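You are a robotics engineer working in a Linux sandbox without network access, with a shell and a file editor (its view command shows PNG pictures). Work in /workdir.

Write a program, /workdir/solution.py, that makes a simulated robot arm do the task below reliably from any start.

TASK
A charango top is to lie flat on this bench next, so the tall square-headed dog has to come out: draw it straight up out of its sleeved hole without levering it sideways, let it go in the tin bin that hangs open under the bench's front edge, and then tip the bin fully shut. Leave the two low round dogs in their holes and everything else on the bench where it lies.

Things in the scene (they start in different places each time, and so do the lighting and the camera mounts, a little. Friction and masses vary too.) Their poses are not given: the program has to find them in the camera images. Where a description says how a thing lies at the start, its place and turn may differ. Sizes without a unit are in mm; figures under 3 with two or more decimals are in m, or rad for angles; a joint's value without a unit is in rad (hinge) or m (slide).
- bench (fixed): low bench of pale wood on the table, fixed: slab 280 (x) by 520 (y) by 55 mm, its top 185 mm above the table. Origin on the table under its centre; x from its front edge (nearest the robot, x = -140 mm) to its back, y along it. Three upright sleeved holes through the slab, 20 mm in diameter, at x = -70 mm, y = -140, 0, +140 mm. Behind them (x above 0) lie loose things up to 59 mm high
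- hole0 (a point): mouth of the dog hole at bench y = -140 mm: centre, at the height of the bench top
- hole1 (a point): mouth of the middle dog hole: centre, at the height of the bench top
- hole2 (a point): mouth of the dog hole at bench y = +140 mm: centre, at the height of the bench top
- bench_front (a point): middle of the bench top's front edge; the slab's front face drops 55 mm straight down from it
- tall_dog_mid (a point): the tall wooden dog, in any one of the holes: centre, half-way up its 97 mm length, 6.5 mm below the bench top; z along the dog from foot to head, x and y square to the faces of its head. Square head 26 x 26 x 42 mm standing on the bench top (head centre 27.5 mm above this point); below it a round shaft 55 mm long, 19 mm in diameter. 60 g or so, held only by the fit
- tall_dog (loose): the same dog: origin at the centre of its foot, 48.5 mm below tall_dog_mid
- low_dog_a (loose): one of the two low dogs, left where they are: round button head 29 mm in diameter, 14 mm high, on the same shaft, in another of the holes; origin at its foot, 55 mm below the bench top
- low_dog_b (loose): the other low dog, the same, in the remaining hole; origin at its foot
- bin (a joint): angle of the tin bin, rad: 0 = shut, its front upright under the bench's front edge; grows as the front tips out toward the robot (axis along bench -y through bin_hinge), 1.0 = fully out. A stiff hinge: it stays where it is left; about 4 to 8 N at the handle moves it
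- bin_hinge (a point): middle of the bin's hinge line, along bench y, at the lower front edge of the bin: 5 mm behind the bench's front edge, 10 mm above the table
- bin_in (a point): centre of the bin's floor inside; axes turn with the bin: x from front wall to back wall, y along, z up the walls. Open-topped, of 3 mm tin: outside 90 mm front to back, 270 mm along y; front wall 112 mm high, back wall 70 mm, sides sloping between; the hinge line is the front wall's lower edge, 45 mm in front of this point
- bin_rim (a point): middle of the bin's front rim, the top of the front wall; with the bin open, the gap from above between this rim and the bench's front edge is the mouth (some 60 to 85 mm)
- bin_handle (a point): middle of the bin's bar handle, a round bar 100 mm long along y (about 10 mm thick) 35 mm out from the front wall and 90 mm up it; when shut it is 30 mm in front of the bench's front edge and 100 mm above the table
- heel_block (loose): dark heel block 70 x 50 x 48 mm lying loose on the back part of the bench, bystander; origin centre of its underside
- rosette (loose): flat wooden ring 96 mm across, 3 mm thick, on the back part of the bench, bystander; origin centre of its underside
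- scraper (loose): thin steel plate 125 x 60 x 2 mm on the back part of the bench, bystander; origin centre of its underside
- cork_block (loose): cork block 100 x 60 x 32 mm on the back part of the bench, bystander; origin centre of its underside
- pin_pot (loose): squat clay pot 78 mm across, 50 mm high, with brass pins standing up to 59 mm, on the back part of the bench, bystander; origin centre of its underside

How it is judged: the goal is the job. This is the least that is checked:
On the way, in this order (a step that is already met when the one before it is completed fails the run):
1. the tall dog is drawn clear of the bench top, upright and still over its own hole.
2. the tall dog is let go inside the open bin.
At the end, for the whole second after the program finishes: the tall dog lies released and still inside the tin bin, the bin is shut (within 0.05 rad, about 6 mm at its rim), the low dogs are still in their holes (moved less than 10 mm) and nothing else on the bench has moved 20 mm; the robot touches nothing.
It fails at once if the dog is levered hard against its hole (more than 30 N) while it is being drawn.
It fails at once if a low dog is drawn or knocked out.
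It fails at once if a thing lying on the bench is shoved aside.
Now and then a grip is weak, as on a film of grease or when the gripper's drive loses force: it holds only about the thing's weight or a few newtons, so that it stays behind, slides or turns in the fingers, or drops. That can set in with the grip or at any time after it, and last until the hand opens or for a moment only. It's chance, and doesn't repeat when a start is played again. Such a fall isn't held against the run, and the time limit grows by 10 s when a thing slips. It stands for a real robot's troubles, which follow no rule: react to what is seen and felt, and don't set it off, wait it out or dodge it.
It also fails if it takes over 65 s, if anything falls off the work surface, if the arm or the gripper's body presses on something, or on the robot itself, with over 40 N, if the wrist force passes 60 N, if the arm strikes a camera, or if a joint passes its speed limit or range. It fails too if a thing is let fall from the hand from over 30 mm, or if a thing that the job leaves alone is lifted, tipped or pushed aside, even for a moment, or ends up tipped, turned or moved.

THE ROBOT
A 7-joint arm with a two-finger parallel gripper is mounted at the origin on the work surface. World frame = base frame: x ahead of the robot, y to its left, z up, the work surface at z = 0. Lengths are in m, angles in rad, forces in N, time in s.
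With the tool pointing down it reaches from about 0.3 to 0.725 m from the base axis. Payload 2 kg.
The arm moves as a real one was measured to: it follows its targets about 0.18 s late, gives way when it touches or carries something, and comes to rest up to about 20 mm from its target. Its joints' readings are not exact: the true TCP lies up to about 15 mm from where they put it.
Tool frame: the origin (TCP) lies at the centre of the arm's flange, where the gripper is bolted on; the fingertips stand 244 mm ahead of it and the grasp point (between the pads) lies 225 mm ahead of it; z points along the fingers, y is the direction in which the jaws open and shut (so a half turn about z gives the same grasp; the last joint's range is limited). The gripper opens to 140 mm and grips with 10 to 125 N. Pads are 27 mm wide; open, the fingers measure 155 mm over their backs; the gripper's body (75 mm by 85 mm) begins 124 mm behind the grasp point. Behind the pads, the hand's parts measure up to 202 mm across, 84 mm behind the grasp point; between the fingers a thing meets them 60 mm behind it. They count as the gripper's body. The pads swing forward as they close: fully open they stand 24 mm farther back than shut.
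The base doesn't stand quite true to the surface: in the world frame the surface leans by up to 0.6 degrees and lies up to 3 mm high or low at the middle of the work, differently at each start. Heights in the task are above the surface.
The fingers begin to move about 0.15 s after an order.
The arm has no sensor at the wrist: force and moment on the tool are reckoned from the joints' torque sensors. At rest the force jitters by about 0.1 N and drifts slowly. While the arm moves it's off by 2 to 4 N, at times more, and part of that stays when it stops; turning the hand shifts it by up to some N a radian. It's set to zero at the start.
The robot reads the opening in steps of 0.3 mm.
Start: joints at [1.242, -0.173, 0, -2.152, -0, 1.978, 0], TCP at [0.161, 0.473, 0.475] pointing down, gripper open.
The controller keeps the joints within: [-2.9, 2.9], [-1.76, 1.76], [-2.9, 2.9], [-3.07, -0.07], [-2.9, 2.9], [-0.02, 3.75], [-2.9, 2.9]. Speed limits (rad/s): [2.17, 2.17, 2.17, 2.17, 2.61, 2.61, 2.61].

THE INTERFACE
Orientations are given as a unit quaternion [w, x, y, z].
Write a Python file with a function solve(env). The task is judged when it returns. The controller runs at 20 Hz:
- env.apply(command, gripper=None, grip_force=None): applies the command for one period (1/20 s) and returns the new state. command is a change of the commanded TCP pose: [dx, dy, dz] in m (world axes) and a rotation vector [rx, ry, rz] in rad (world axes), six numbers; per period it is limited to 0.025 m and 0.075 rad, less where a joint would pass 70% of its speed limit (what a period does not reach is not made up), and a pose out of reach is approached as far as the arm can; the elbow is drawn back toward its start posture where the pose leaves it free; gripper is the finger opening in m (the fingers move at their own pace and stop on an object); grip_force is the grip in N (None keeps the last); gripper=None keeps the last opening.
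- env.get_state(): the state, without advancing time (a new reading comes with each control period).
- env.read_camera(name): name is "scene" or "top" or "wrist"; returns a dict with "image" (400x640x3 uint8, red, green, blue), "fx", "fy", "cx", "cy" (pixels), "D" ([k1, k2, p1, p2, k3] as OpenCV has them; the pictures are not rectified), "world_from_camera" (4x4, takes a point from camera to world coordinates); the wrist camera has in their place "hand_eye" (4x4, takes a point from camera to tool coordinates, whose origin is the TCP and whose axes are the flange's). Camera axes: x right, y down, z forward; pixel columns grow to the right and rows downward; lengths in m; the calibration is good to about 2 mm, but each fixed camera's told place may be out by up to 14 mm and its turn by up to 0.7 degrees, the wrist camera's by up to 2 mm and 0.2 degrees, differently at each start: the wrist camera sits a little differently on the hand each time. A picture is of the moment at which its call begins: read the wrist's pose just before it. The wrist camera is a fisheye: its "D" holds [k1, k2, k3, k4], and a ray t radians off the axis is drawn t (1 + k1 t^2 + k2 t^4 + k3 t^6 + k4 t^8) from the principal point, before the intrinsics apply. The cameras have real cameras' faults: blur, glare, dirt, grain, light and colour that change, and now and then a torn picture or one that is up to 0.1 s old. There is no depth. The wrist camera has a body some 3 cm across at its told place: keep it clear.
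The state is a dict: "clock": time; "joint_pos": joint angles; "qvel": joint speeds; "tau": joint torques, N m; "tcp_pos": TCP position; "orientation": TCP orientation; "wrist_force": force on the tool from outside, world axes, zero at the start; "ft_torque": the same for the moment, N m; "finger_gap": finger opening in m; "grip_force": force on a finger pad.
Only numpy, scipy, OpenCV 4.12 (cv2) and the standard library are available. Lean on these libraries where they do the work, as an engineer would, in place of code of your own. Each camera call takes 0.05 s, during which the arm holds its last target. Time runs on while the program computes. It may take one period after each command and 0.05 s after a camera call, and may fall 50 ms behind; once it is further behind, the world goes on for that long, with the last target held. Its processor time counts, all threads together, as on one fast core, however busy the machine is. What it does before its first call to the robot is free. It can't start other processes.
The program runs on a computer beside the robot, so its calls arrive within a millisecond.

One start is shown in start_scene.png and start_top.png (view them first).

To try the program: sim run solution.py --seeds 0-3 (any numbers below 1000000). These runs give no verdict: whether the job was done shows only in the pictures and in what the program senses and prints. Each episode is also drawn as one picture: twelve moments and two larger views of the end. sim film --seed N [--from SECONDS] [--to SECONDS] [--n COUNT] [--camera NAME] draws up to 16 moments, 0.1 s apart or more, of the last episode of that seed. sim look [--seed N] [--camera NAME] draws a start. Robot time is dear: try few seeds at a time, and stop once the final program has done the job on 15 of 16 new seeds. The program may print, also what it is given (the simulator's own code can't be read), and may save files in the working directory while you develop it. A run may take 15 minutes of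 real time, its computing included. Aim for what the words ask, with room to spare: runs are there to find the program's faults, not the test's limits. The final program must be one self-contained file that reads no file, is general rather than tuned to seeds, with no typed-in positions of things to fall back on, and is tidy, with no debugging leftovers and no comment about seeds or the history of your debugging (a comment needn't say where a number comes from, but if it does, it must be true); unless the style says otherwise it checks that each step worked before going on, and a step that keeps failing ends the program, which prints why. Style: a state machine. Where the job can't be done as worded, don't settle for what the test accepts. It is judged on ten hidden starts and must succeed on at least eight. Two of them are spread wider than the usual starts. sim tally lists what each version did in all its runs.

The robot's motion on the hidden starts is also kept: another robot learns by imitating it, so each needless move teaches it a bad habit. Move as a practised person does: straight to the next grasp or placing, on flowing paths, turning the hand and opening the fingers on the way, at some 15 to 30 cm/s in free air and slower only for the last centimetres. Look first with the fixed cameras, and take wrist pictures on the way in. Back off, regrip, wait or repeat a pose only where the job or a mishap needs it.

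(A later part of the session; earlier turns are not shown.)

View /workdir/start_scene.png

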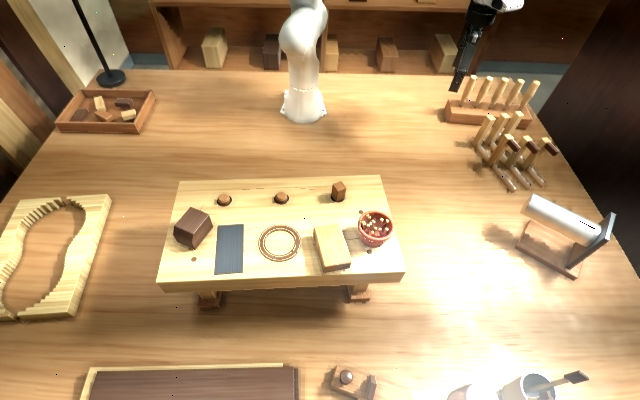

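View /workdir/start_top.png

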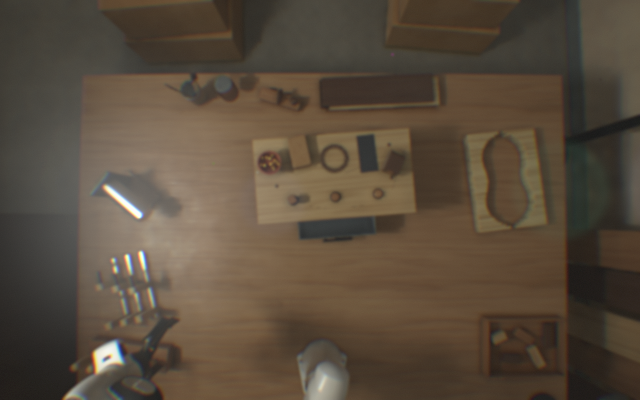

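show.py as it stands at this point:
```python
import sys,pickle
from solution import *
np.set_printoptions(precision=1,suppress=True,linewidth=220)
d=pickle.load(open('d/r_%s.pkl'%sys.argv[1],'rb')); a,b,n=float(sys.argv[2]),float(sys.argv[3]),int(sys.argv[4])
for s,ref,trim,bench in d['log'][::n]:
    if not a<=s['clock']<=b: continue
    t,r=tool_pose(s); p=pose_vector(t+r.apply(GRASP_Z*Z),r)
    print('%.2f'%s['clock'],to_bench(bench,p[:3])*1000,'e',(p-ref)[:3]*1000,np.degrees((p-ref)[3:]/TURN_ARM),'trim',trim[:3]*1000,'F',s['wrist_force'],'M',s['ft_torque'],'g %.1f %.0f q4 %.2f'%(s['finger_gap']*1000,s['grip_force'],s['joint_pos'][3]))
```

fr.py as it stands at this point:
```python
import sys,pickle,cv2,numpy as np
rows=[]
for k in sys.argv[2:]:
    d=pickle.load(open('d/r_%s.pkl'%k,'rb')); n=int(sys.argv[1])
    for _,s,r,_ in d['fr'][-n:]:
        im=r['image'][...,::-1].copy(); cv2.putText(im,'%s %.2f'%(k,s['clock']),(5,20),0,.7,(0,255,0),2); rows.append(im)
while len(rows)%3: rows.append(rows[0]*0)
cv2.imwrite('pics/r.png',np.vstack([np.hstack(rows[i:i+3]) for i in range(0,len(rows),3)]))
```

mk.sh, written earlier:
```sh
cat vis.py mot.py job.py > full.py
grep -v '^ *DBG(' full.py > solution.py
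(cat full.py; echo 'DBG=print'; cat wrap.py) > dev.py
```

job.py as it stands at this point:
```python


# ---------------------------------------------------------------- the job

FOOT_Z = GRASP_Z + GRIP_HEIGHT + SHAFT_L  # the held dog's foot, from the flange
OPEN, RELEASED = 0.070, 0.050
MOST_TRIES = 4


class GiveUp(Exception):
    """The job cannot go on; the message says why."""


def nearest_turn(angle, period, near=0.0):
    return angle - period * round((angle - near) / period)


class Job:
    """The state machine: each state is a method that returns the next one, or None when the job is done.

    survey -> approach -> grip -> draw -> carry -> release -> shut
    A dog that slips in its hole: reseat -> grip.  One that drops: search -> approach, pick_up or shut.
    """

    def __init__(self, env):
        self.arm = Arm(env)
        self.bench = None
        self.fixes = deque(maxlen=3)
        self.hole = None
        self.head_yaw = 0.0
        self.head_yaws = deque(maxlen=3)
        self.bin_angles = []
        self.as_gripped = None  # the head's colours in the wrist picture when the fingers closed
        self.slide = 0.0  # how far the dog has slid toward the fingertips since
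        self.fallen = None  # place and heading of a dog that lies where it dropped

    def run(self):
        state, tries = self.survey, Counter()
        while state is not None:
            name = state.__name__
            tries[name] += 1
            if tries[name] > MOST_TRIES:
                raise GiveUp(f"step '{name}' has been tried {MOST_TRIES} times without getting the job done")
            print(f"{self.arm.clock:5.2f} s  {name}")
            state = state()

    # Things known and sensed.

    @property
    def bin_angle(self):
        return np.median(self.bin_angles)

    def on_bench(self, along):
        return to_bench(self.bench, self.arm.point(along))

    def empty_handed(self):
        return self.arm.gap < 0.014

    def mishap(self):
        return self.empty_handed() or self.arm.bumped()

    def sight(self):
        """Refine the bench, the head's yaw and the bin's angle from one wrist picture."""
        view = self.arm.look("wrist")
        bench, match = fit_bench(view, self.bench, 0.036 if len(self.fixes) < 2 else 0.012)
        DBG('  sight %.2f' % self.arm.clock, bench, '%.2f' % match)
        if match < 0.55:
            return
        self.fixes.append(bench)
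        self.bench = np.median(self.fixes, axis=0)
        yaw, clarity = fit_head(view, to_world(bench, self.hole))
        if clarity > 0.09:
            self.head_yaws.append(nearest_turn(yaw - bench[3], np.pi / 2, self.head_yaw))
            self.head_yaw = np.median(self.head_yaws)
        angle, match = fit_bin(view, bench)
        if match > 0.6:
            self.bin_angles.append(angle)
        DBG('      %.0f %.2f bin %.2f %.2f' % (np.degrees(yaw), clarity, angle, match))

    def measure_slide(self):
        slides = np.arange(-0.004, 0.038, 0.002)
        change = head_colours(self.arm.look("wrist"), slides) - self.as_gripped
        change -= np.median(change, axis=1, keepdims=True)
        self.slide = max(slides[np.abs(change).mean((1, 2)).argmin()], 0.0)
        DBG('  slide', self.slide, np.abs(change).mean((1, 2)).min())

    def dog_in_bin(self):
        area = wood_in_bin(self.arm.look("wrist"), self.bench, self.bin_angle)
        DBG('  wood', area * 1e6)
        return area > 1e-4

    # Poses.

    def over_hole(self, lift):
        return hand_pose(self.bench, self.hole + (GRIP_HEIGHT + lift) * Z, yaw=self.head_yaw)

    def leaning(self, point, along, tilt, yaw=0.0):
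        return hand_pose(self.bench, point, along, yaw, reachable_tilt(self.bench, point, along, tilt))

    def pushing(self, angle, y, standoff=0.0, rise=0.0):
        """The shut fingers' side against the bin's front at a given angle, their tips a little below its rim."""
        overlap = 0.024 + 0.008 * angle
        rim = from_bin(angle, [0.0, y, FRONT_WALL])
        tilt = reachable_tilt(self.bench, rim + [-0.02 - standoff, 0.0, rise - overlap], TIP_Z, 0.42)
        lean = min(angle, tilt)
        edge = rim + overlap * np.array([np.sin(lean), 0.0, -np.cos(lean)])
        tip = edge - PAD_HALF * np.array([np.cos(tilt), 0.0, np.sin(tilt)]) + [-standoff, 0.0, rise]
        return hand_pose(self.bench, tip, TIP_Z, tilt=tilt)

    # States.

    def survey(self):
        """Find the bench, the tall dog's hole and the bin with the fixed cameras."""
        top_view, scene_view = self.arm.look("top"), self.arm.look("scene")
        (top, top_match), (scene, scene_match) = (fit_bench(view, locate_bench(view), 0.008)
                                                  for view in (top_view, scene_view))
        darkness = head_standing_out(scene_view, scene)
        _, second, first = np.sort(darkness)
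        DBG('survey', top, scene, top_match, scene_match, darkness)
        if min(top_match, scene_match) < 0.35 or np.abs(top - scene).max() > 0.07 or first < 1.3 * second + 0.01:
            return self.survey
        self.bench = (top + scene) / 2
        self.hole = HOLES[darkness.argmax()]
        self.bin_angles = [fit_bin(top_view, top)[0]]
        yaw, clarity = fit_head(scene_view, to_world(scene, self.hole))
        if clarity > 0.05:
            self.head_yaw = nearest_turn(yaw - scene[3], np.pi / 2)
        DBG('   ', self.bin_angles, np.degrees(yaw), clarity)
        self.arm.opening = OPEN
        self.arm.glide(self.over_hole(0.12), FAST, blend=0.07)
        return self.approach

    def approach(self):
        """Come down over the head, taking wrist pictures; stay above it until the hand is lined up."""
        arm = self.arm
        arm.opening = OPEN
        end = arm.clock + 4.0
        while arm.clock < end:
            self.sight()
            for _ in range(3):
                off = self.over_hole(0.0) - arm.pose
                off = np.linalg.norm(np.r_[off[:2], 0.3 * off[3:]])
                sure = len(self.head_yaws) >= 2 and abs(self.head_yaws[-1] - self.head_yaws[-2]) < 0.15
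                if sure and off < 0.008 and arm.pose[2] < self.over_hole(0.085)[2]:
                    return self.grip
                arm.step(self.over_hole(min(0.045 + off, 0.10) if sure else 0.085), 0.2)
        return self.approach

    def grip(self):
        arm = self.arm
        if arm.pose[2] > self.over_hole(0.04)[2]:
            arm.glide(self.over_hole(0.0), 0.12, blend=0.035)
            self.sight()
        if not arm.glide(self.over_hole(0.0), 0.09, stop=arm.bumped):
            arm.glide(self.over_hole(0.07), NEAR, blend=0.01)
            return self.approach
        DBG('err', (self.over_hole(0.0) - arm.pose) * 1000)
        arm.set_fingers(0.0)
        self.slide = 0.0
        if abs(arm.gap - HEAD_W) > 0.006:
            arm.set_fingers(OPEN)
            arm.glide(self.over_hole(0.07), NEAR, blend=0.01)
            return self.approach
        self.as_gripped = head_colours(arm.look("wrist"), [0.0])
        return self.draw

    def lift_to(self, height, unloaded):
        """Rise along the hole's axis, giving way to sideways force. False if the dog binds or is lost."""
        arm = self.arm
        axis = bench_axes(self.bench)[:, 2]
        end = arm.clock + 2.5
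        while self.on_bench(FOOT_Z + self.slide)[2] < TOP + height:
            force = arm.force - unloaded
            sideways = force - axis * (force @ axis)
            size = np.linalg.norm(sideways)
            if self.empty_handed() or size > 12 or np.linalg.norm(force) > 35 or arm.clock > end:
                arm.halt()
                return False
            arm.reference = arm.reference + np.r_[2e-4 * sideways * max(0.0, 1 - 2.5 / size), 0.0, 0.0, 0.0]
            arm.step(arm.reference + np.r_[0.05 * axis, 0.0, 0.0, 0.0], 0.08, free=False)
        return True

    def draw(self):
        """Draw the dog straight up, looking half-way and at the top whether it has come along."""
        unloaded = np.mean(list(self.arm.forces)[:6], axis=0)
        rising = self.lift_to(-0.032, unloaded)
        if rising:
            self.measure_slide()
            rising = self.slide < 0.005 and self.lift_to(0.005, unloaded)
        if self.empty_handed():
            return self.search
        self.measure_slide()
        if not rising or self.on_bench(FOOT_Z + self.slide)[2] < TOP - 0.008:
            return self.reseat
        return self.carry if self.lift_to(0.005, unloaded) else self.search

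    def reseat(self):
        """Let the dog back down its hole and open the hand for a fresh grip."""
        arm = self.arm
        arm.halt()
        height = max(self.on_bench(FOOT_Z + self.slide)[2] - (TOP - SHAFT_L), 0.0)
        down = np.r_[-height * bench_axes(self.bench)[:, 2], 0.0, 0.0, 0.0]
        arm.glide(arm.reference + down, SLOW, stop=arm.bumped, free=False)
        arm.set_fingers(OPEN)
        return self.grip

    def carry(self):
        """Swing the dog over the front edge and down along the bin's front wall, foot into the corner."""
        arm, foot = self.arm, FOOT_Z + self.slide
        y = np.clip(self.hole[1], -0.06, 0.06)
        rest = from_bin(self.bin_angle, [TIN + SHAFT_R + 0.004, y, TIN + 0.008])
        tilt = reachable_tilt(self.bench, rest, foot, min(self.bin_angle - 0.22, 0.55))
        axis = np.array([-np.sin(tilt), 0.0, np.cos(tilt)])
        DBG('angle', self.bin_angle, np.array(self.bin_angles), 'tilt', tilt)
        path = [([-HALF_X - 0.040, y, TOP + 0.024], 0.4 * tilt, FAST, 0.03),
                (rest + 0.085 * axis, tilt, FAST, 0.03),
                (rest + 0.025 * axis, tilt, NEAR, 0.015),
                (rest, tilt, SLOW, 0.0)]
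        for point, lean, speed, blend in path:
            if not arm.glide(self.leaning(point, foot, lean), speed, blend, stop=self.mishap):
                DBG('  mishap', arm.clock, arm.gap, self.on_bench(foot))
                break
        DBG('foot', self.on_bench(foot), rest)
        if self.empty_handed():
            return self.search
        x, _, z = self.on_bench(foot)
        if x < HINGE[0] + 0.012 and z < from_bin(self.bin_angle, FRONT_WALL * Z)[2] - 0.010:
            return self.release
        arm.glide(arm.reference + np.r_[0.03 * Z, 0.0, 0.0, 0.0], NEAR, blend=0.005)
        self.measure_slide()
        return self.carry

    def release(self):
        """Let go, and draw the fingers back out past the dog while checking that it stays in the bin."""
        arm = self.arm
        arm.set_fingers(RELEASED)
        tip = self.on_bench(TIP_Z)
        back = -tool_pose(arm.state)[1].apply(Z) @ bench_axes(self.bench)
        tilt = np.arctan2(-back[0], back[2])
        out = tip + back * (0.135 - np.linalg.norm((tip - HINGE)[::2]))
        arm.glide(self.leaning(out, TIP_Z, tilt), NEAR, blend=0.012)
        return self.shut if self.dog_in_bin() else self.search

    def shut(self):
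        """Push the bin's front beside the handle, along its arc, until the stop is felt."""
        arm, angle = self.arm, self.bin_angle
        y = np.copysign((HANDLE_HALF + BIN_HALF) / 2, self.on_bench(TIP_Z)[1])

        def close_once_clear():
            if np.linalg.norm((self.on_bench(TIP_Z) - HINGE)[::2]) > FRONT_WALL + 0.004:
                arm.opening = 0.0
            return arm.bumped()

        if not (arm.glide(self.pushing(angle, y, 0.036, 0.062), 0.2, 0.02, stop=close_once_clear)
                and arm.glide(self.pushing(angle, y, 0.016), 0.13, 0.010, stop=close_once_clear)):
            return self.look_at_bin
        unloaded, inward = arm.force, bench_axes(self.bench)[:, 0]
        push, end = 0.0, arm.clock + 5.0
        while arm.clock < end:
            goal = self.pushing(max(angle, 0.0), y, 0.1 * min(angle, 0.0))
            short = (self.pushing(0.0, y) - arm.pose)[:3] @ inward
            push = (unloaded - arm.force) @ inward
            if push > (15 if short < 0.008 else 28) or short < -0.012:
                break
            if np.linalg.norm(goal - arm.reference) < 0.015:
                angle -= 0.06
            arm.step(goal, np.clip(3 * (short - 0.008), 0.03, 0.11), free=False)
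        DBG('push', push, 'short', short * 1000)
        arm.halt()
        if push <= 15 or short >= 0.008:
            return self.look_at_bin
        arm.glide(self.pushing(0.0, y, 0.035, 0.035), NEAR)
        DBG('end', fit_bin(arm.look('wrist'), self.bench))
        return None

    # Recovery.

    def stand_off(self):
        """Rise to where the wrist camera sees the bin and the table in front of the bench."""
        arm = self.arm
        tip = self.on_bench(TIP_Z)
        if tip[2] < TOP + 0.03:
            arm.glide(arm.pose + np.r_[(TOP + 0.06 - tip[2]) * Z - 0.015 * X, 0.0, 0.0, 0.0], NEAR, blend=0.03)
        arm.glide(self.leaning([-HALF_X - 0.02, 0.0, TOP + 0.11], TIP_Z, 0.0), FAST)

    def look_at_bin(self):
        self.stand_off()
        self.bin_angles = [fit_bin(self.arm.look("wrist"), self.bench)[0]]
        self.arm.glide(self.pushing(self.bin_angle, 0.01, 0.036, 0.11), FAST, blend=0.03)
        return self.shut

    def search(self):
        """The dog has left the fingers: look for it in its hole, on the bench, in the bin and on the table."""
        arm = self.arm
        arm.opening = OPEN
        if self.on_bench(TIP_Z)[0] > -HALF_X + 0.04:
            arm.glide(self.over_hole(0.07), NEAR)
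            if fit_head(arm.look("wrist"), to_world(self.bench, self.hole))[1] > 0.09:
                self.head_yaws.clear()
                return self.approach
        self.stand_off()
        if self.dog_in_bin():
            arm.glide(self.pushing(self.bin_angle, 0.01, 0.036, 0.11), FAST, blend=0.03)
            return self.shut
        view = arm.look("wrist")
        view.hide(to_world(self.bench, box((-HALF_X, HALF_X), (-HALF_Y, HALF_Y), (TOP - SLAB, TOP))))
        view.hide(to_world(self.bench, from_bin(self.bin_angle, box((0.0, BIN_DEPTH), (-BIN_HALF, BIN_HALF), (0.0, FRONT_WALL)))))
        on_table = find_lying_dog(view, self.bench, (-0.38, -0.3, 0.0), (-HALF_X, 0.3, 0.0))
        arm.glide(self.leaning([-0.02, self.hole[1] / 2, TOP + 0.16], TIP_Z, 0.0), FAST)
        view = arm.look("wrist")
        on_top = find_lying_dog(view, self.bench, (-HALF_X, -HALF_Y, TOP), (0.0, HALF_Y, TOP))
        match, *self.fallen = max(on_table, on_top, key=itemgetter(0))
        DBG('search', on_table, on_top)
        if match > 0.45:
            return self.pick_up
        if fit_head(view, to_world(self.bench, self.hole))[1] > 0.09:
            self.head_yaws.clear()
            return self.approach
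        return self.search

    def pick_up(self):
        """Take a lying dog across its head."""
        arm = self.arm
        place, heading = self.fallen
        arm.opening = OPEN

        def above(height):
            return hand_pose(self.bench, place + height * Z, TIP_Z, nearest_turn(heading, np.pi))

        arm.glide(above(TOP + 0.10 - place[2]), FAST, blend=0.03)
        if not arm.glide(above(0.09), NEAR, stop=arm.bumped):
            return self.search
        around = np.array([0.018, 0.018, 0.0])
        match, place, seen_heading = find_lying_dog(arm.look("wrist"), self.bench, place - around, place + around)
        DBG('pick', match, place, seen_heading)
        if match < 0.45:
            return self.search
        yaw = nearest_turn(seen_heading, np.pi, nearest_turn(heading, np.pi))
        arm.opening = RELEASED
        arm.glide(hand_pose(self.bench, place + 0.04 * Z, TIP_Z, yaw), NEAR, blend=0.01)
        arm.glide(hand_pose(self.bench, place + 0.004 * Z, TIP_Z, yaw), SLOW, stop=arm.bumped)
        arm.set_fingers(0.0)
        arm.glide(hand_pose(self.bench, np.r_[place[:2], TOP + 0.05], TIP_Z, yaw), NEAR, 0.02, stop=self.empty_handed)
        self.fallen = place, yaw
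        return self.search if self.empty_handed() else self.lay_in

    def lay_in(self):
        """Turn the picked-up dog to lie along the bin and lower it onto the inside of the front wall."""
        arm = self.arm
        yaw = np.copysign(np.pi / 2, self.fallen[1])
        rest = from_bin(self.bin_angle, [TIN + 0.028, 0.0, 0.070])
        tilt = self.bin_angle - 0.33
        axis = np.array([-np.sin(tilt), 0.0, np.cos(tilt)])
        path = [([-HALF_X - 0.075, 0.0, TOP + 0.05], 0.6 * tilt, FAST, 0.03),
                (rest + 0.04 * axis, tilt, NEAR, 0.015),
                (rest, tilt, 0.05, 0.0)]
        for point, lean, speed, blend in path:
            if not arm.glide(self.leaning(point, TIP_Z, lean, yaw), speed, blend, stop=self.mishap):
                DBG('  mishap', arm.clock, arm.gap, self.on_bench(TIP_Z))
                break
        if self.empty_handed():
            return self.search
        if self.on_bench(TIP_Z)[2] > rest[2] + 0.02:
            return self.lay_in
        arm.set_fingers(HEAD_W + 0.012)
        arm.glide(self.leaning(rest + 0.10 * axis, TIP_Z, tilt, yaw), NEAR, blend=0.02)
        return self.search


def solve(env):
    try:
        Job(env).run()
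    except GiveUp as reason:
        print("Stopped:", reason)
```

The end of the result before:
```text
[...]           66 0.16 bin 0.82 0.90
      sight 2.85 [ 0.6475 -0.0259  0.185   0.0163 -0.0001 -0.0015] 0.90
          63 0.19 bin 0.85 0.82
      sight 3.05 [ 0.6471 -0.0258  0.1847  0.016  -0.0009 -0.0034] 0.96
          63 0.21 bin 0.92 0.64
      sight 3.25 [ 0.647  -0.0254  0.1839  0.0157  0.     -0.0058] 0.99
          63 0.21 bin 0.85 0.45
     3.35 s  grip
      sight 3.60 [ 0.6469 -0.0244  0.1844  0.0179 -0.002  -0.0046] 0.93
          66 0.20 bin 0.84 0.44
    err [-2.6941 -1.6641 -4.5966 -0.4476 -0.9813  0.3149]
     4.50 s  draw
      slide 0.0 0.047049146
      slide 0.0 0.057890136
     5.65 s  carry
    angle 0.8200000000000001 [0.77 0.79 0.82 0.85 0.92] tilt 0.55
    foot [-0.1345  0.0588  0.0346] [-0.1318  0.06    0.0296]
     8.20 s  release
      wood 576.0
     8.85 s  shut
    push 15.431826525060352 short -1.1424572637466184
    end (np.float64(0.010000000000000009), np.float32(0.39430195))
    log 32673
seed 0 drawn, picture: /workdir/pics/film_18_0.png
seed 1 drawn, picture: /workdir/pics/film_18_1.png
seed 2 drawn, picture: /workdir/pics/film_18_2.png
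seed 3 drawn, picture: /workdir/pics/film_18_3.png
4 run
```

```bash
cd /workdir; python3 show.py 17485 3 17 3 | cut -c1-170; python3 fr.py 3 32088 17485 32673
```

View /workdir/pics/film_18_0.png

View /workdir/pics/r.png

```text
3.11 [-108.9  -79.5  324.1] e [-16.9  21.6  -1.6] [-0.3 -0.   5.4] trim [ 3.5 -1.7  3.8] F [-0.7 -1.4  0.3] M [-0.   0.1 -0.1] g 70.0 0 q4 -1.79
3.31 [-87.9 -98.8 323.1] e [-3.7 10.1  1.2] [-0.4  0.3  9.1] trim [ 3.5 -1.2  4.2] F [-1.2 -2.   0.9] M [ 0.  -0.  -0.1] g 70.0 0 q4 -1.70
3.51 [ -80.6 -111.4  320.9] e [-0.4  5.3  5.5] [-0.4  0.4  9.2] trim [ 2.7 -0.4  4.9] F [-0.8 -2.2 -0.7] M [ 0.2 -0.  -0. ] g 70.0 0 q4 -1.67
3.71 [ -80.5 -118.5  320.2] e [-4.3  8.6 13.2] [-0.3  0.6  8.3] trim [2.6 0.5 4.5] F [-1.8 -1.2  0.1] M [ 0.2  0.  -0.1] g 70.0 0 q4 -1.67
3.91 [ -78.2 -126.9  312.4] e [-4.8  8.3 19.3] [-0.1  0.7  6.8] trim [3.5 0.7 3. ] F [-2.3  0.4  1.1] M [ 0.1  0.1 -0.1] g 70.0 0 q4 -1.67
4.11 [ -70.  -136.9  295.2] e [ 1.   1.5 18.5] [-0.4  0.4  3.8] trim [3.7 1.1 1.5] F [-1.3 -1.6  1.4] M [ 0.   0.1 -0. ] g 70.0 0 q4 -1.68
4.31 [ -68.4 -141.   275.7] e [ 2.  -2.1 16.5] [-0.6  0.5  1. ] trim [2.9 2.2 1.4] F [-0.6 -1.  -0.3] M [ 0.1  0.  -0. ] g 70.0 0 q4 -1.72
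4.46 [ -68.5 -140.4  262.9] e [ 1.8 -1.  21.6] [-0.4  0.4  0.6] trim [2.4 3.  1.6] F [-0.9 -0.3  0.7] M [ 0.1  0.1 -0. ] g 70.0 0 q4 -1.75
4.66 [ -69.6 -140.2  243.6] e [ 0.6 -0.2 15.7] [-0.2  0.3  0.5] trim [1.8 3.4 1.2] F [-2.  -1.1 -0.4] M [ 0.2  0.  -0. ] g 70.0 0 q4 -1.80
4.81 [ -70.8 -140.2  231.6] e [-0.7  0.1 15.7] [-0.1  0.3  0.5] trim [1.8 3.5 0.8] F [-1.1 -0.5  0.1] M [ 0.1  0.1 -0. ] g 70.0 0 q4 -1.83
4.96 [ -70.9 -140.2  219.5] e [-0.8 -0.   6.9] [-0.   0.2  0.3] trim [2.  3.6 0.4] F [-2.1 -1.3 -0.6] M [ 0.1  0.  -0. ] g 70.0 0 q4 -1.85
5.11 [ -70.6 -139.7  212.3] e [-0.6  0.3 -0.1] [-0.   0.3  0.1] trim [2.1 3.7 0.4] F [-1.1 -1.3 -0.5] M [0.1 0.1 0. ] g 70.0 0 q4 -1.86
5.26 [ -70.1 -138.9  211.2] e [-0.   1.  -1.1] [0.1 0.3 0. ] trim [2.1 3.7 0.4] F [-1.9 -1.6  0.1] M [ 0.1  0.  -0. ] g 47.7 0 q4 -1.86
5.46 [ -69.3 -138.   211.4] e [ 0.9  1.8 -3. ] [ 0.3  0.2 -0. ] trim [2.1 3.7 0.4] F [-2.5 -0.6  0.1] M [ 0.1  0.  -0.1] g 24.3 59 q4 -1.86
5.61 [ -69.3 -138.   211.4] e [  0.9   1.6 -15. ] [ 0.4  0.2 -0.1] trim [2.1 3.7 0.4] F [-2.7 -0.9 -0.6] M [-0.1  0.1 -0.1] g 24.3 60 q4 -1.86
5.76 [ -68.9 -138.4  213.3] e [  1.2   1.  -25. ] [ 0.6  0.1 -0.1] trim [2.1 3.7 0.4] F [-3.2 -1.9 -1.1] M [-0.1  0.6 -0. ] g 24.3 59 q4 -1.86
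5.91 [ -69.2 -138.6  221.7] e [  0.9   0.8 -28.6] [ 0.8  0.2 -0.2] trim [2.1 3.7 0.4] F [-3.8 -1.1 -2.1] M [-0.5  0.6 -0.1] g 24.3 59 q4 -1.84
6.06 [ -69.3 -139.2  234.8] e [  0.6   0.2 -27.6] [ 1.   0.1 -0.3] trim [2.1 3.7 0.4] F [-2.6 -2.3 -2.2] M [-0.5  0.7 -0. ] g 24.3 59 q4 -1.82
6.26 [ -69.5 -139.7  251.9] e [  0.4  -0.1 -22.4] [ 1.   0.  -0.3] trim [2.1 3.7 0.4] F [-2.6 -3.7 -2.1] M [-0.5  0.7  0.1] g 24.3 59 q4 -1.79
6.41 [ -69.6 -139.8  261.2] e [  0.4  -0.1 -25.2] [ 1.   0.  -0.3] trim [2.1 3.7 0.4] F [-3.3 -1.9 -1.8] M [-0.6  0.7 -0.1] g 24.3 59 q4 -1.77
6.56 [ -66.5 -137.4  273. ] e [  3.8   1.9 -25.4] [ 1.1 -0.3 -0.2] trim [2.1 3.7 0.4] F [-2.1 -1.4 -1.6] M [ 0.1 -0.  -0.1] g 24.3 59 q4 -1.75
6.76 [ -65.5 -134.2  289.7] e [ 12.   -0.6 -16.7] [ 1.3  0.3 -1.9] trim [0.5 2.6 3.4] F [-0.1 -1.6 -1.8] M [0.2 0.  0. ] g 24.3 59 q4 -1.71
6.91 [ -71.  -134.4  303. ] e [ 23.5 -14.   -4.6] [ 0.5  2.  -5.7] trim [-1.2  1.6  5.4] F [-2.4 -1.3 -2.5] M [ 0.1 -0.1 -0.1] g 24.3 59 q4 -1.70
7.06 [ -83.1 -126.3  312.8] e [ 37.3 -24.7  10. ] [ 0.2  3.6 -9.2] trim [-3.5  1.8  4.9] F [-0.  -2.4 -0.6] M [ 0.1 -0.   0. ] g 24.3 59 q4 -1.75
7.21 [-105.4 -109.8  310.3] e [ 42.3 -26.1  12.6] [ 0.6  4.  -9.5] trim [-6.9  2.4  3. ] F [-0.2 -1.5  0.4] M [ 0.1  0.1 -0. ] g 24.3 59 q4 -1.91
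7.36 [-138.6  -91.3  301.5] e [ 32.4 -20.3   8. ] [ 0.7  3.5 -8. ] trim [-10.2   2.6   1.4] F [-0.5 -0.3 -0.8] M [0.2 0.4 0. ] g 24.3 59 q4 -2.11
7.51 [-172.9  -75.   294.8] e [ 15.7 -11.7   9.8] [ 0.5  3.4 -5.9] trim [-11.1   1.9   1. ] F [-2.2 -1.3 -1.8] M [0.4 0.6 0. ] g 24.3 59 q4 -2.28
7.66 [-192.3  -65.6  288.8] e [ 9.1 -6.6 27. ] [ 0.6  4.3 -3.8] trim [-9.4  0.7  0.6] F [-0.8 -1.5 -1.6] M [0.5 0.6 0.1] g 24.3 59 q4 -2.40
7.81 [-197.2  -62.3  269.5] e [10.4 -3.8 41.9] [ 0.6  5.1 -1.4] trim [-8.4  0.2 -0.6] F [-2.4 -1.6  0.5] M [ 0.3  0.6 -0.1] g 24.3 59 q4 -2.54
7.96 [-202.4  -58.4  232.3] e [ 9.3  0.6 32.3] [ 0.6  4.9 -0. ] trim [-9.5  0.5 -1.3] F [-1.6 -0.5  0. ] M [ 0.1  0.8 -0.1] g 25.1 32 q4 -2.70
8.11 [-214.1  -56.5  195.7] e [-7.5  4.6 18.2] [0.5 3.8 0.9] trim [-10.1  -0.    0.5] F [-1.3 -1.1 -2.5] M [0.3 1.2 0. ] g 23.7 64 q4 -2.84
8.26 [-217.4  -59.2  177.7] e [-18.2   3.5  22.2] [0.3 2.4 1.1] trim [-8.1 -1.   3.4] F [-2.5 -1.  -2.8] M [ 0.3  1.3 -0.1] g 23.7 64 q4 -2.94
8.41 [-208.9  -63.   170.6] e [-17.   -0.2  36.2] [-0.2  0.7  0.6] trim [-5.1 -1.2  3.1] F [-0.8 -1.3 -0.4] M [0.3 1.3 0. ] g 23.7 64 q4 -2.98
8.56 [-198.9  -63.7  151.8] e [-12.2  -1.6  28.1] [-0.7 -0.4  0.4] trim [-2.8 -0.4 -0.8] F [-2.2 -0.8 -0.8] M [ 0.3  1.2 -0.1] g 23.7 64 q4 -2.99
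8.71 [-195.3  -60.6  123.8] e [-13.1   1.3   9.4] [-0.3  0.3  0.4] trim [-0.8  0.2 -2.9] F [ 0.3 -1.8  0. ] M [ 0.1 -0.4 -0.1] g 23.7 65 q4 -2.99
8.86 [-184.8  -59.5  113.9] e [-7.3  1.6  8.8] [ 0.1 -0.   0.4] trim [ 0.7 -0.1 -2.1] F [-0.1 -0.9  0.2] M [ 0.2  0.7 -0. ] g 23.7 65 q4 -2.97
9.01 [-179.5  -61.6  108.5] e [-4.8 -0.8  8.1] [-0.3  0.   0.3] trim [ 1.1 -0.1 -1.7] F [-0.7 -1.6  0.8] M [ 0.2  0.7 -0. ] g 23.7 65 q4 -2.96
9.16 [-177.   -62.2  105.2] e [-2.8 -1.7  5.7] [-0.5 -0.2  0.3] trim [ 1.5  0.5 -2.4] F [-0.4 -3.   0.5] M [ 0.2  0.5 -0. ] g 23.7 65 q4 -2.95
9.31 [-175.4  -61.   103.1] e [-1.1 -0.8  3.6] [-0.3 -0.4  0.3] trim [ 1.8  0.8 -3.1] F [-0.4 -1.8  0.7] M [ 0.1  0.4 -0.1] g 23.7 65 q4 -2.95
9.46 [-174.3  -60.   101.2] e [0.1 0.  1.8] [-0.2 -0.4  0.3] trim [ 1.8  0.8 -3.1] F [-1.  -1.8  1.9] M [ 0.2  1.1 -0. ] g 33.8 0 q4 -2.95
9.61 [-176.4  -59.    96.9] e [ 1.1  0.6 -7.7] [-0.  -0.1  0.3] trim [ 2.   0.7 -3. ] F [-1.4 -0.6 -0.2] M [ 0.2  1.3 -0. ] g 49.9 0 q4 -2.95
9.76 [-177.1  -59.5   97. ] e [ 11.6  -1.7 -26.2] [ 0.1 -0.7  0.2] trim [ 2.4  0.4 -1.7] F [-1.5 -0.3 -0.5] M [ 0.2  1.2 -0.1] g 49.9 0 q4 -2.95
9.91 [-182.9  -61.   105. ] e [ 15.9  -4.1 -35.3] [ 0.1 -0.1 -0. ] trim [2.  0.6 1.4] F [-0.7 -2.8 -3. ] M [ 0.4  1.2 -0. ] g 49.9 0 q4 -2.95
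10.11 [-189.7  -59.7  140. ] e [24.1  1.5 -7.3] [-0.6 -2.   0.3] trim [0.2 1.  4.3] F [-1.1 -1.5  0.6] M [ 0.4  0.9 -0. ] g 49.9 0 q4 -2.95
10.26 [-205.   -64.7  153.4] e [29.8  7.5 10.3] [-0.9 -5.1 -0.5] trim [-2.8  1.2  3. ] F [-1.  -0.1  0.4] M [ 0.4  0.8 -0. ] g 49.9 0 q4 -2.96
10.41 [-232.   -77.2  145. ] e [19.7  6.5  6.9] [-0.9 -4.9 -1. ] trim [-3.7  1.8  1. ] F [-1.4 -1.5 -0.2] M [0.3 1.  0. ] g 15.1 0 q4 -2.98
10.56 [-251.8  -87.1  133.6] e [5.8 3.7 6.4] [-0.5 -3.1 -0.6] trim [-2.3  2.8  1.3] F [-2.7 -1.8 -0.2] M [ 0.2  0.9 -0.1] g 0.0 0 q4 -2.98
10.71 [-258.8  -89.6  128.8] e [-5.8  3.7 19.8] [-0.1 -1.7 -0.3] trim [-0.6  3.3  2.5] F [ 0.1 -0.5  0.1] M [0.2 0.9 0. ] g 0.0 0 q4 -2.97
10.86 [-259.2  -89.3  121.4] e [-11.7   5.2  31. ] [ 0.1 -0.9 -0.2] trim [0.6 2.7 1.4] F [-2.2  0.1  1.2] M [ 0.2  0.7 -0.1] g 0.0 0 q4 -2.96
11.01 [-254.2  -89.6  103.3] e [-12.8   5.   27.5] [ 0.2 -0.2 -0.2] trim [ 1.7  2.  -0.4] F [-1.2 -1.9  0.9] M [ 0.2  0.7 -0. ] g 0.0 0 q4 -2.96
11.16 [-246.4  -90.6   80.2] e [-16.9   4.3   7.6] [ 0.5  2.2 -0.2] trim [ 1.7  2.  -0.4] F [-0.1 -1.4 -0.8] M [0.2 0.8 0. ] g 0.0 0 q4 -2.94
11.31 [-234.8  -91.3   67.5] e [-17.5   3.4 -12.8] [ 0.5  3.3 -0.2] trim [ 1.7  2.  -0.4] F [-2.2 -2.7 -1.5] M [ 0.3  0.7 -0.1] g 0.0 0 q4 -2.93
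11.46 [-222.5  -91.7   68.6] e [-15.4   2.6 -19.2] [ 0.5  3.9 -0.2] trim [ 1.7  2.  -0.4] F [-3.2 -0.2  2. ] M [ 0.4  1.7 -0.1] g 0.0 4 q4 -2.92
11.61 [-220.4  -91.7   70. ] e [-26.3   4.  -26.3] [ 0.5  4.2 -0.2] trim [ 1.7  2.  -0.4] F [-11.7   0.8   3.5] M [ 0.6  3.2 -0.1] g 0.0 4 q4 -2.92
11.76 [-214.7  -91.7   74.3] e [-34.9   5.1 -29.1] [ 0.6  3.7 -0.2] trim [ 1.7  2.  -0.4] F [-10.2  -0.1   3.9] M [ 0.4  3.2 -0. ] g -0.0 4 q4 -2.91
11.91 [-198.4  -91.8   86. ] e [-33.8   4.9 -21.9] [ 0.6  2.2 -0.3] trim [ 1.7  2.  -0.4] F [-3.6 -2.1 -3.2] M [ 0.2  2.  -0.1] g -0.0 2 q4 -2.88
12.06 [-180.8  -92.1   94.1] e [-29.3   4.2 -15.1] [ 0.6  1.5 -0.3] trim [ 1.7  2.  -0.4] F [-7.9 -1.3  1.3] M [ 0.4  2.4 -0.1] g -0.0 2 q4 -2.83
12.21 [-166.9  -92.3   97.9] e [-21.5   3.  -11.6] [ 0.6  1.4 -0.3] trim [ 1.7  2.  -0.4] F [-5.1 -2.2 -1.4] M [ 0.5  2.1 -0.1] g -0.0 2 q4 -2.79
12.36 [-156.4  -92.4   98.9] e [-15.6   2.1 -10.7] [ 0.5  1.2 -0.3] trim [ 1.7  2.  -0.4] F [-3.2  0.3  0.9] M [0.3 1.9 0. ] g -0.0 2 q4 -2.76
12.51 [-154.   -92.5   98.9] e [-17.7   2.3 -10.7] [ 0.6  1.6 -0.3] trim [ 1.7  2.  -0.4] F [-10.1   0.1   3.8] M [0.7 3.1 0. ] g -0.0 5 q4 -2.75
12.66 [-153.9  -92.5   99. ] e [-22.    2.8 -10.6] [ 0.8  1.8 -0.3] trim [ 1.7  2.  -0.4] F [-12.5  -0.9   5.1] M [ 0.6  3.6 -0. ] g -0.0 5 q4 -2.74
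12.81 [-153.7  -92.6   99.1] e [-26.3   3.3 -10.5] [ 0.9  2.1 -0.3] trim [ 1.7  2.  -0.4] F [-15.9  -1.    7.3] M [ 0.4  4.2 -0.2] g -0.0 7 q4 -2.74
12.96 [-153.5  -92.7   99.3] e [ 1.3 -0.2 -1.5] [ 0.1  0.2 -0. ] trim [ 1.7  2.  -0.4] F [-18.3  -1.    9.4] M [ 0.2  4.9 -0.3] g -0.0 8 q4 -2.73
13.11 [-154.1  -92.7   99. ] e [ 11.6  -1.9 -15.6] [ 0.5  1.1 -0.3] trim [ 1.7  2.  -0.3] F [-4.9 -2.2  1.8] M [ 0.1  1.8 -0.1] g -0.0 2 q4 -2.73
13.26 [-155.1  -91.2  104. ] e [ 24.9  -2.5 -28.6] [ 0.8  1.5 -0.1] trim [0.7 2.1 1.2] F [-1.6 -0.6 -0.7] M [ 0.2  0.8 -0.2] g -0.0 0 q4 -2.74
13.41 [-163.7  -90.   121.7] e [ 24.5  -1.2 -20.9] [0.7 1.  0.7] trim [-2.7  2.   3.7] F [-0.2 -2.  -1.1] M [0.3 0.9 0. ] g -0.0 0 q4 -2.77
13.56 [-180.4  -91.4  143.1] e [ 9.4 -0.2 -1.4] [0.6 0.2 0.6] trim [-6.1  1.8  4.7] F [-1.  -0.8 -0.4] M [ 0.3  0.9 -0. ] g -0.0 0 q4 -2.82
13.71 [-192.5  -91.9  152.9] e [-2.4  1.1  8.1] [ 0.4 -0.6  0.3] trim [-6.8  1.7  2.9] F [-3.3 -2.3 -0.1] M [ 0.3  0.9 -0.1] g -0.0 0 q4 -2.86
```

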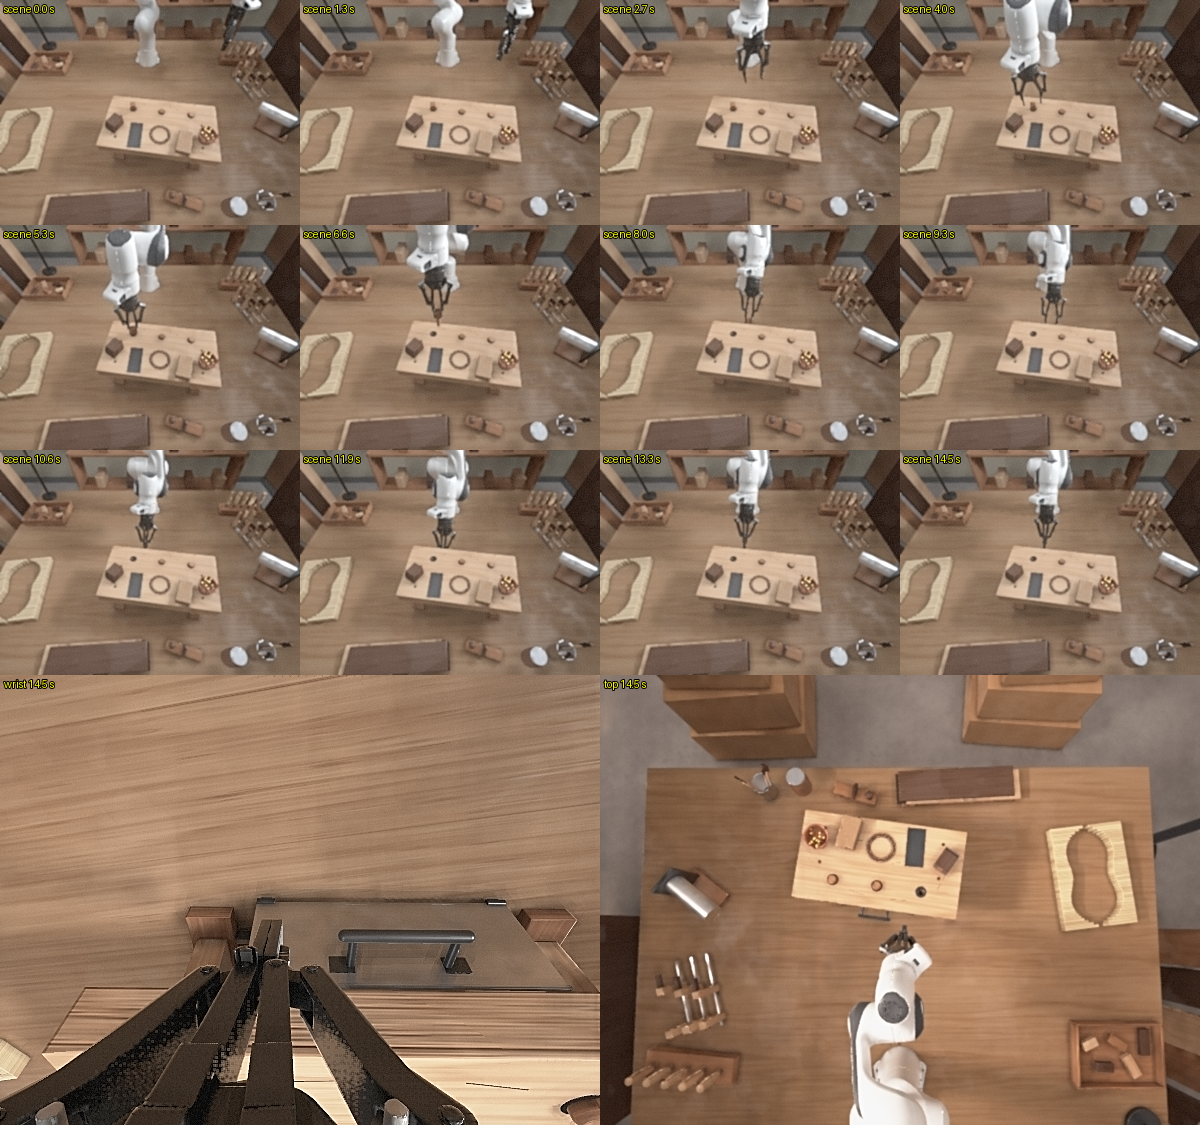

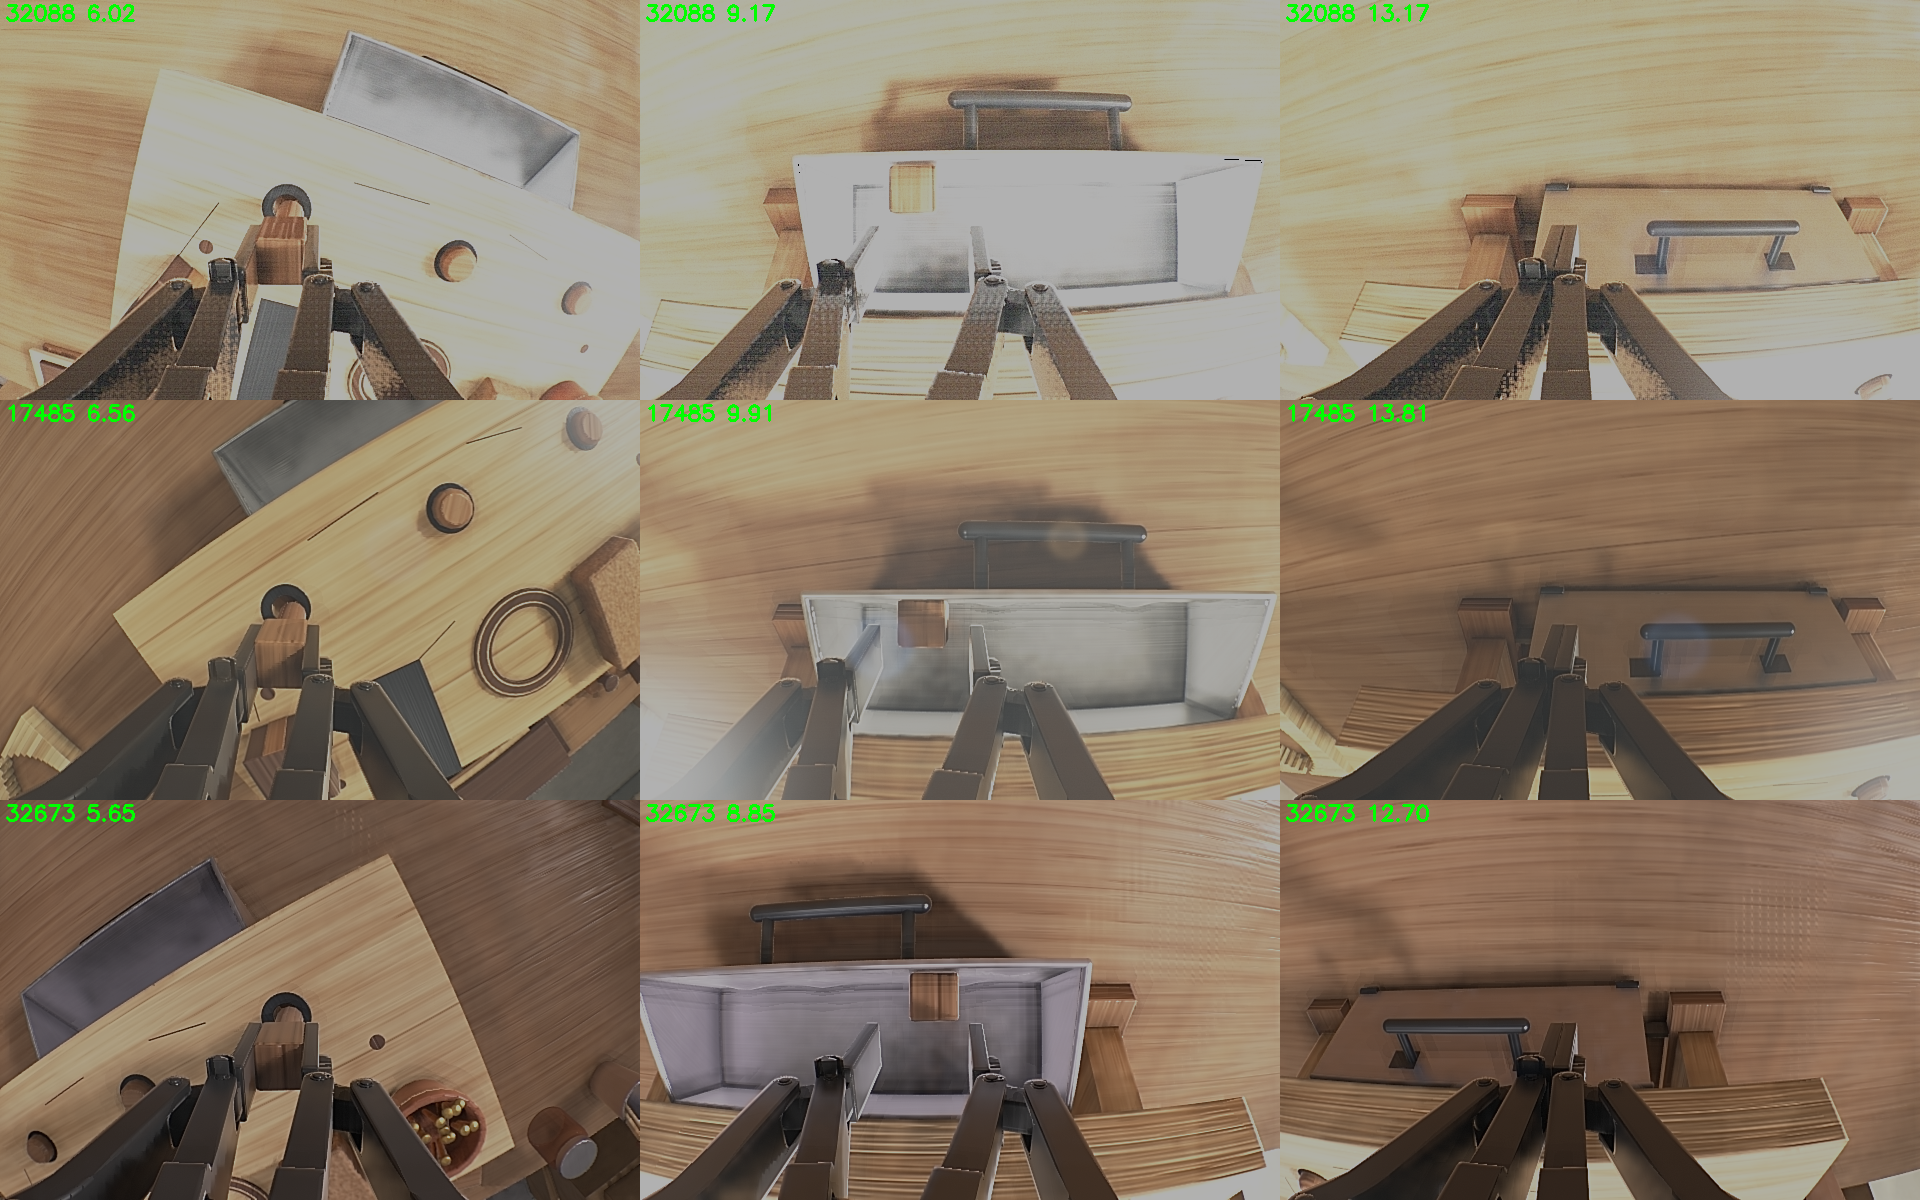

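```bash
cd /workdir; python3 - <<'E'
s=open('job.py').read()
a=s.index('        bench, match = fit_bench(view, self.bench'); b=s.index('    def measure_slide')
s=s[:a]+'''        bench, match = fit_bench(view, self.bench, 0.036 if len(self.head_yaws) < 2 else 0.012)
        yaw, clarity = fit_head(view, to_world(bench, self.hole))
        head_seen = clarity > HEAD_CLEAR
        DBG('  sight %.2f' % self.arm.clock, bench, '%.2f  %.0f %.2f' % (match, np.degrees(yaw), clarity))
        if match < (0.4 if head_seen else 0.65):
            return
        self.fixes.append(bench)
        self.bench = np.median(self.fixes, axis=0)
        if head_seen:
            self.head_yaws.append(nearest_turn(yaw - bench[3], np.pi / 2, self.head_yaw))
            self.head_yaw = np.median(self.head_yaws)
        angle, match = fit_bin(view, bench)
        if match > 0.6:
            self.bin_angles.append(angle)

'''+s[b:]
s=s.replace("[1] > 0.09:","[1] > HEAD_CLEAR:").replace("MOST_TRIES = 4\n","HEAD_CLEAR, DOG_CLEAR = 0.09, 0.45  # least match for a standing head and for a lying dog\nMOST_TRIES = 4\n").replace("match > 0.45","match > DOG_CLEAR").replace("match < 0.45","match < DOG_CLEAR")
s=s.replace("        DBG('end', fit_bin(arm.look('wrist'), self.bench))\n","")
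open('job.py','w').write(s)
E
cat > inj.py <<'E'
_T={}
def _hook(s,g):
    j=_J[0]; k='%d'%(int(abs(s.fr[0][2]['world_from_camera'][0,3])*1e7)%100000); m=MODES.get(k,MODES.get('*'))
    if j.as_gripped is None or m is None: return g
    f=j.on_bench(FOOT_Z); t=j.arm.clock
    if 't' not in _T and m[0](f): _T['t']=t; print('INJECT',t,f)
    return m[2] if 't' in _T and t<_T['t']+m[1] else g
E
sh mk.sh; (cat dev.py inj.py; echo "MODES={'32088':(lambda f:f[2]>.133,.15,.028),'62262':(lambda f:f[2]>.168,.35,.03),'17485':(lambda f:f[2]>.2,.4,.03),'32673':(lambda f:f[0]<-.085,.4,.03)}") > devi.py; sim run devi.py --seeds 0-3 | grep -v sight
```

```text
seed 0: ran (16.95 s)
  peaks (forces smoothed over 0.04 s; joint_speed as a share of its limit): {'wrist_N': 18.59, 'joint_speed': 0.65}
  printed:
     0.00 s  survey
    survey [ 0.6359  0.0714  0.185  -0.1533  0.     -0.    ] [ 0.6084  0.0667  0.185  -0.1376 -0.      0.    ] 0.8518518518518519 0.6850393700787402 [0.1417 0.0057 0.0029]
        [np.float64(0.8700000000000001)] 6.000000000000001 0.08891318934500059
     2.65 s  approach
     3.55 s  grip
    err [-3.3476 -1.0353 -1.8895 -1.0064 -0.8232 -3.3464]
     4.85 s  draw
    INJECT 5.25 [-0.0686 -0.1358  0.1348]
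      slide 0.024 0.060759597
      slide 0.028 0.0871739
     5.50 s  reseat
     6.35 s  grip
    err [ 0.3629 -1.8792 -0.3387 -1.9443 -0.1615 -2.0268]
     7.30 s  draw
      slide 0.0 0.036746297
      slide 0.0 0.06379607
     8.50 s  carry
    angle 0.8650000000000001 [0.87 0.83 0.86 0.88] tilt 0.55
    foot [-0.1327 -0.064   0.0344] [-0.1327 -0.06    0.0297]
    11.00 s  release
      wood 556.0
    11.65 s  shut
    push 15.41922790466284 short -1.0937061316711127
    log 32088
seed 1: ran (18.15 s)
  peaks (forces smoothed over 0.04 s; joint_speed as a share of its limit): {'wrist_N': 17.46, 'joint_speed': 0.66}
  printed:
     0.00 s  survey
    survey [0.5741 0.0349 0.185  0.1339 0.     0.    ] [ 0.5972  0.018   0.185   0.1419 -0.     -0.    ] 1.0 0.8333333333333334 [0.0808 0.3966 0.0103]
        [np.float64(0.7700000000000002)] 3.0000000000000004 0.06817711225251899
     2.40 s  approach
     3.30 s  grip
    err [-0.8225  0.1007 -3.6043  0.2616 -0.5732 -0.775 ]
     4.60 s  draw
      slide 0.0 0.05365788
    INJECT 5.5 [-0.0702  0.004   0.169 ]
      slide 0.008 0.08848674
     5.90 s  carry
    angle 0.7900000000000003 [0.77 0.74 0.79 0.8  0.8  0.8  0.79] tilt 0.55
      mishap 6.15 0.007533 [-0.0694  0.0039  0.2127]
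    foot [-0.0694  0.0039  0.2127] [-0.1312  0.      0.0295]
     6.15 s  search
     6.80 s  approach
     7.05 s  grip
    err [ 1.2853  0.0638 -4.3922 -0.2227 -0.4108  2.1882]
     8.70 s  draw
      slide 0.0 0.056084752
      slide 0.0 0.07280024
     9.90 s  carry
    angle 0.7900000000000003 [0.77 0.74 0.79 0.8  0.8  0.8  0.79 0.79 0.79 0.8 ] tilt 0.55
    foot [-0.1347  0.0012  0.034 ] [-0.1312  0.      0.0295]
    12.30 s  release
      wood 616.0
    12.95 s  shut
    push 15.363275518234792 short -1.3098995977055639
    log 62262
seed 2: ran (27.5 s, 0.75 s of it while the program computed)
  peaks (forces smoothed over 0.04 s; joint_speed as a share of its limit): {'wrist_N': 21.23, 'joint_speed': 0.71}
  printed:
     0.00 s  survey
    survey [ 0.6092  0.0039  0.185  -0.1266 -0.     -0.    ] [ 0.5997  0.0103  0.185  -0.1074  0.      0.    ] 0.7686567164179104 0.875 [0.1924 0.0084 0.0178]
        [np.float64(0.7500000000000002)] 39.0 0.02347010635752067
     2.85 s  approach
     4.05 s  grip
    err [ 0.8383  0.0607 -4.0906  0.2612 -0.8228 -0.7803]
     5.30 s  draw
      slide 0.0 0.043465063
      slide 0.0 0.039412
     6.50 s  carry
    angle 0.8150000000000002 [0.75 0.75 0.81 0.82 0.82 0.82] tilt 0.55
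    INJECT 6.65 [-0.0637 -0.1328  0.2038]
      mishap 7.35 0.007533 [-0.1399 -0.086   0.2178]
    foot [-0.1399 -0.086   0.2178] [-0.1317 -0.06    0.0296]
     7.35 s  search
      wood 0.0
    search (np.float32(0.30357262), array([-0.23  , -0.0225,  0.    ]), np.float64(4.502949470145371)) (np.float32(0.63880587), array([-0.068 , -0.1385,  0.185 ]), np.float64(2.2514747350726854))
    10.17 s  pick_up
    pick 0.55488586 [-0.077 -0.137  0.185] 0.6283185307179586
    15.20 s  lay_in
    19.20 s  search
      wood 1544.0
    22.35 s  shut
    push 15.431831425725958 short -0.4505484913527464
    log 17485
seed 3: ran (36.86 s, 1.86 s of it while the program computed)
  peaks (forces smoothed over 0.04 s; joint_speed as a share of its limit): {'wrist_N': 20.77, 'joint_speed': 0.73}
  printed:
     0.00 s  survey
    survey [ 0.6454 -0.0212  0.185   0.023  -0.     -0.    ] [ 0.6519 -0.0099  0.185   0.0274 -0.     -0.    ] 0.7727272727272727 1.0 [0.0087 0.0139 0.4346]
        [np.float64(0.7700000000000002)] 72.0 0.0766661212337042
     2.45 s  approach
     3.35 s  grip
    err [-2.6941 -1.6641 -4.5966 -0.4476 -0.9813  0.3149]
     4.50 s  draw
      slide 0.0 0.047049146
      slide 0.0 0.057890136
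     5.65 s  carry
    angle 0.8200000000000001 [0.77 0.79 0.82 0.85 0.92] tilt 0.55
    INJECT 6.25 [-0.0879  0.1172  0.2256]
      mishap 6.9 0.007533 [-0.1759  0.0636  0.1882]
    foot [-0.1759  0.0636  0.1882] [-0.1318  0.06    0.0296]
     6.90 s  search
      wood 0.0
    search (np.float32(0.65802675), array([-0.23  , -0.0255,  0.    ]), np.float64(4.5553093477052)) (np.float32(0.75046796), array([-0.0695, -0.131 ,  0.185 ]), np.float64(2.199114857512855))
    10.05 s  pick_up
    pick 0.6671572 [-0.083 -0.125  0.185] 5.550147021341968
    13.82 s  lay_in
      mishap 14.2667 0.009207 [-0.0922 -0.1179  0.233 ]
    14.27 s  search
      wood 0.0
    search (np.float32(0.6887287), array([-0.2285, -0.0315,  0.    ]), np.float64(4.607669225265029)) (np.float32(0.7542104), array([-0.0215, -0.167 ,  0.185 ]), np.float64(5.654866776461628))
    20.07 s  pick_up
    pick 0.66267097 [-0.0185 -0.1655  0.185 ] 5.707226654021458
    23.96 s  lay_in
      mishap 24.0083 0.015345000000000001 [-0.0317 -0.1665  0.1852]
    24.01 s  lay_in
    28.36 s  search
      wood 1243.9999999999998
    31.56 s  shut
    push 15.580602375416778 short -1.2100304890093438
    log 32673
seed 0 drawn, picture: /workdir/pics/film_22_0.png
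seed 1 drawn, picture: /workdir/pics/film_22_1.png
seed 2 drawn, picture: /workdir/pics/film_22_2.png
seed 3 drawn, picture: /workdir/pics/film_22_3.png
4 run
```

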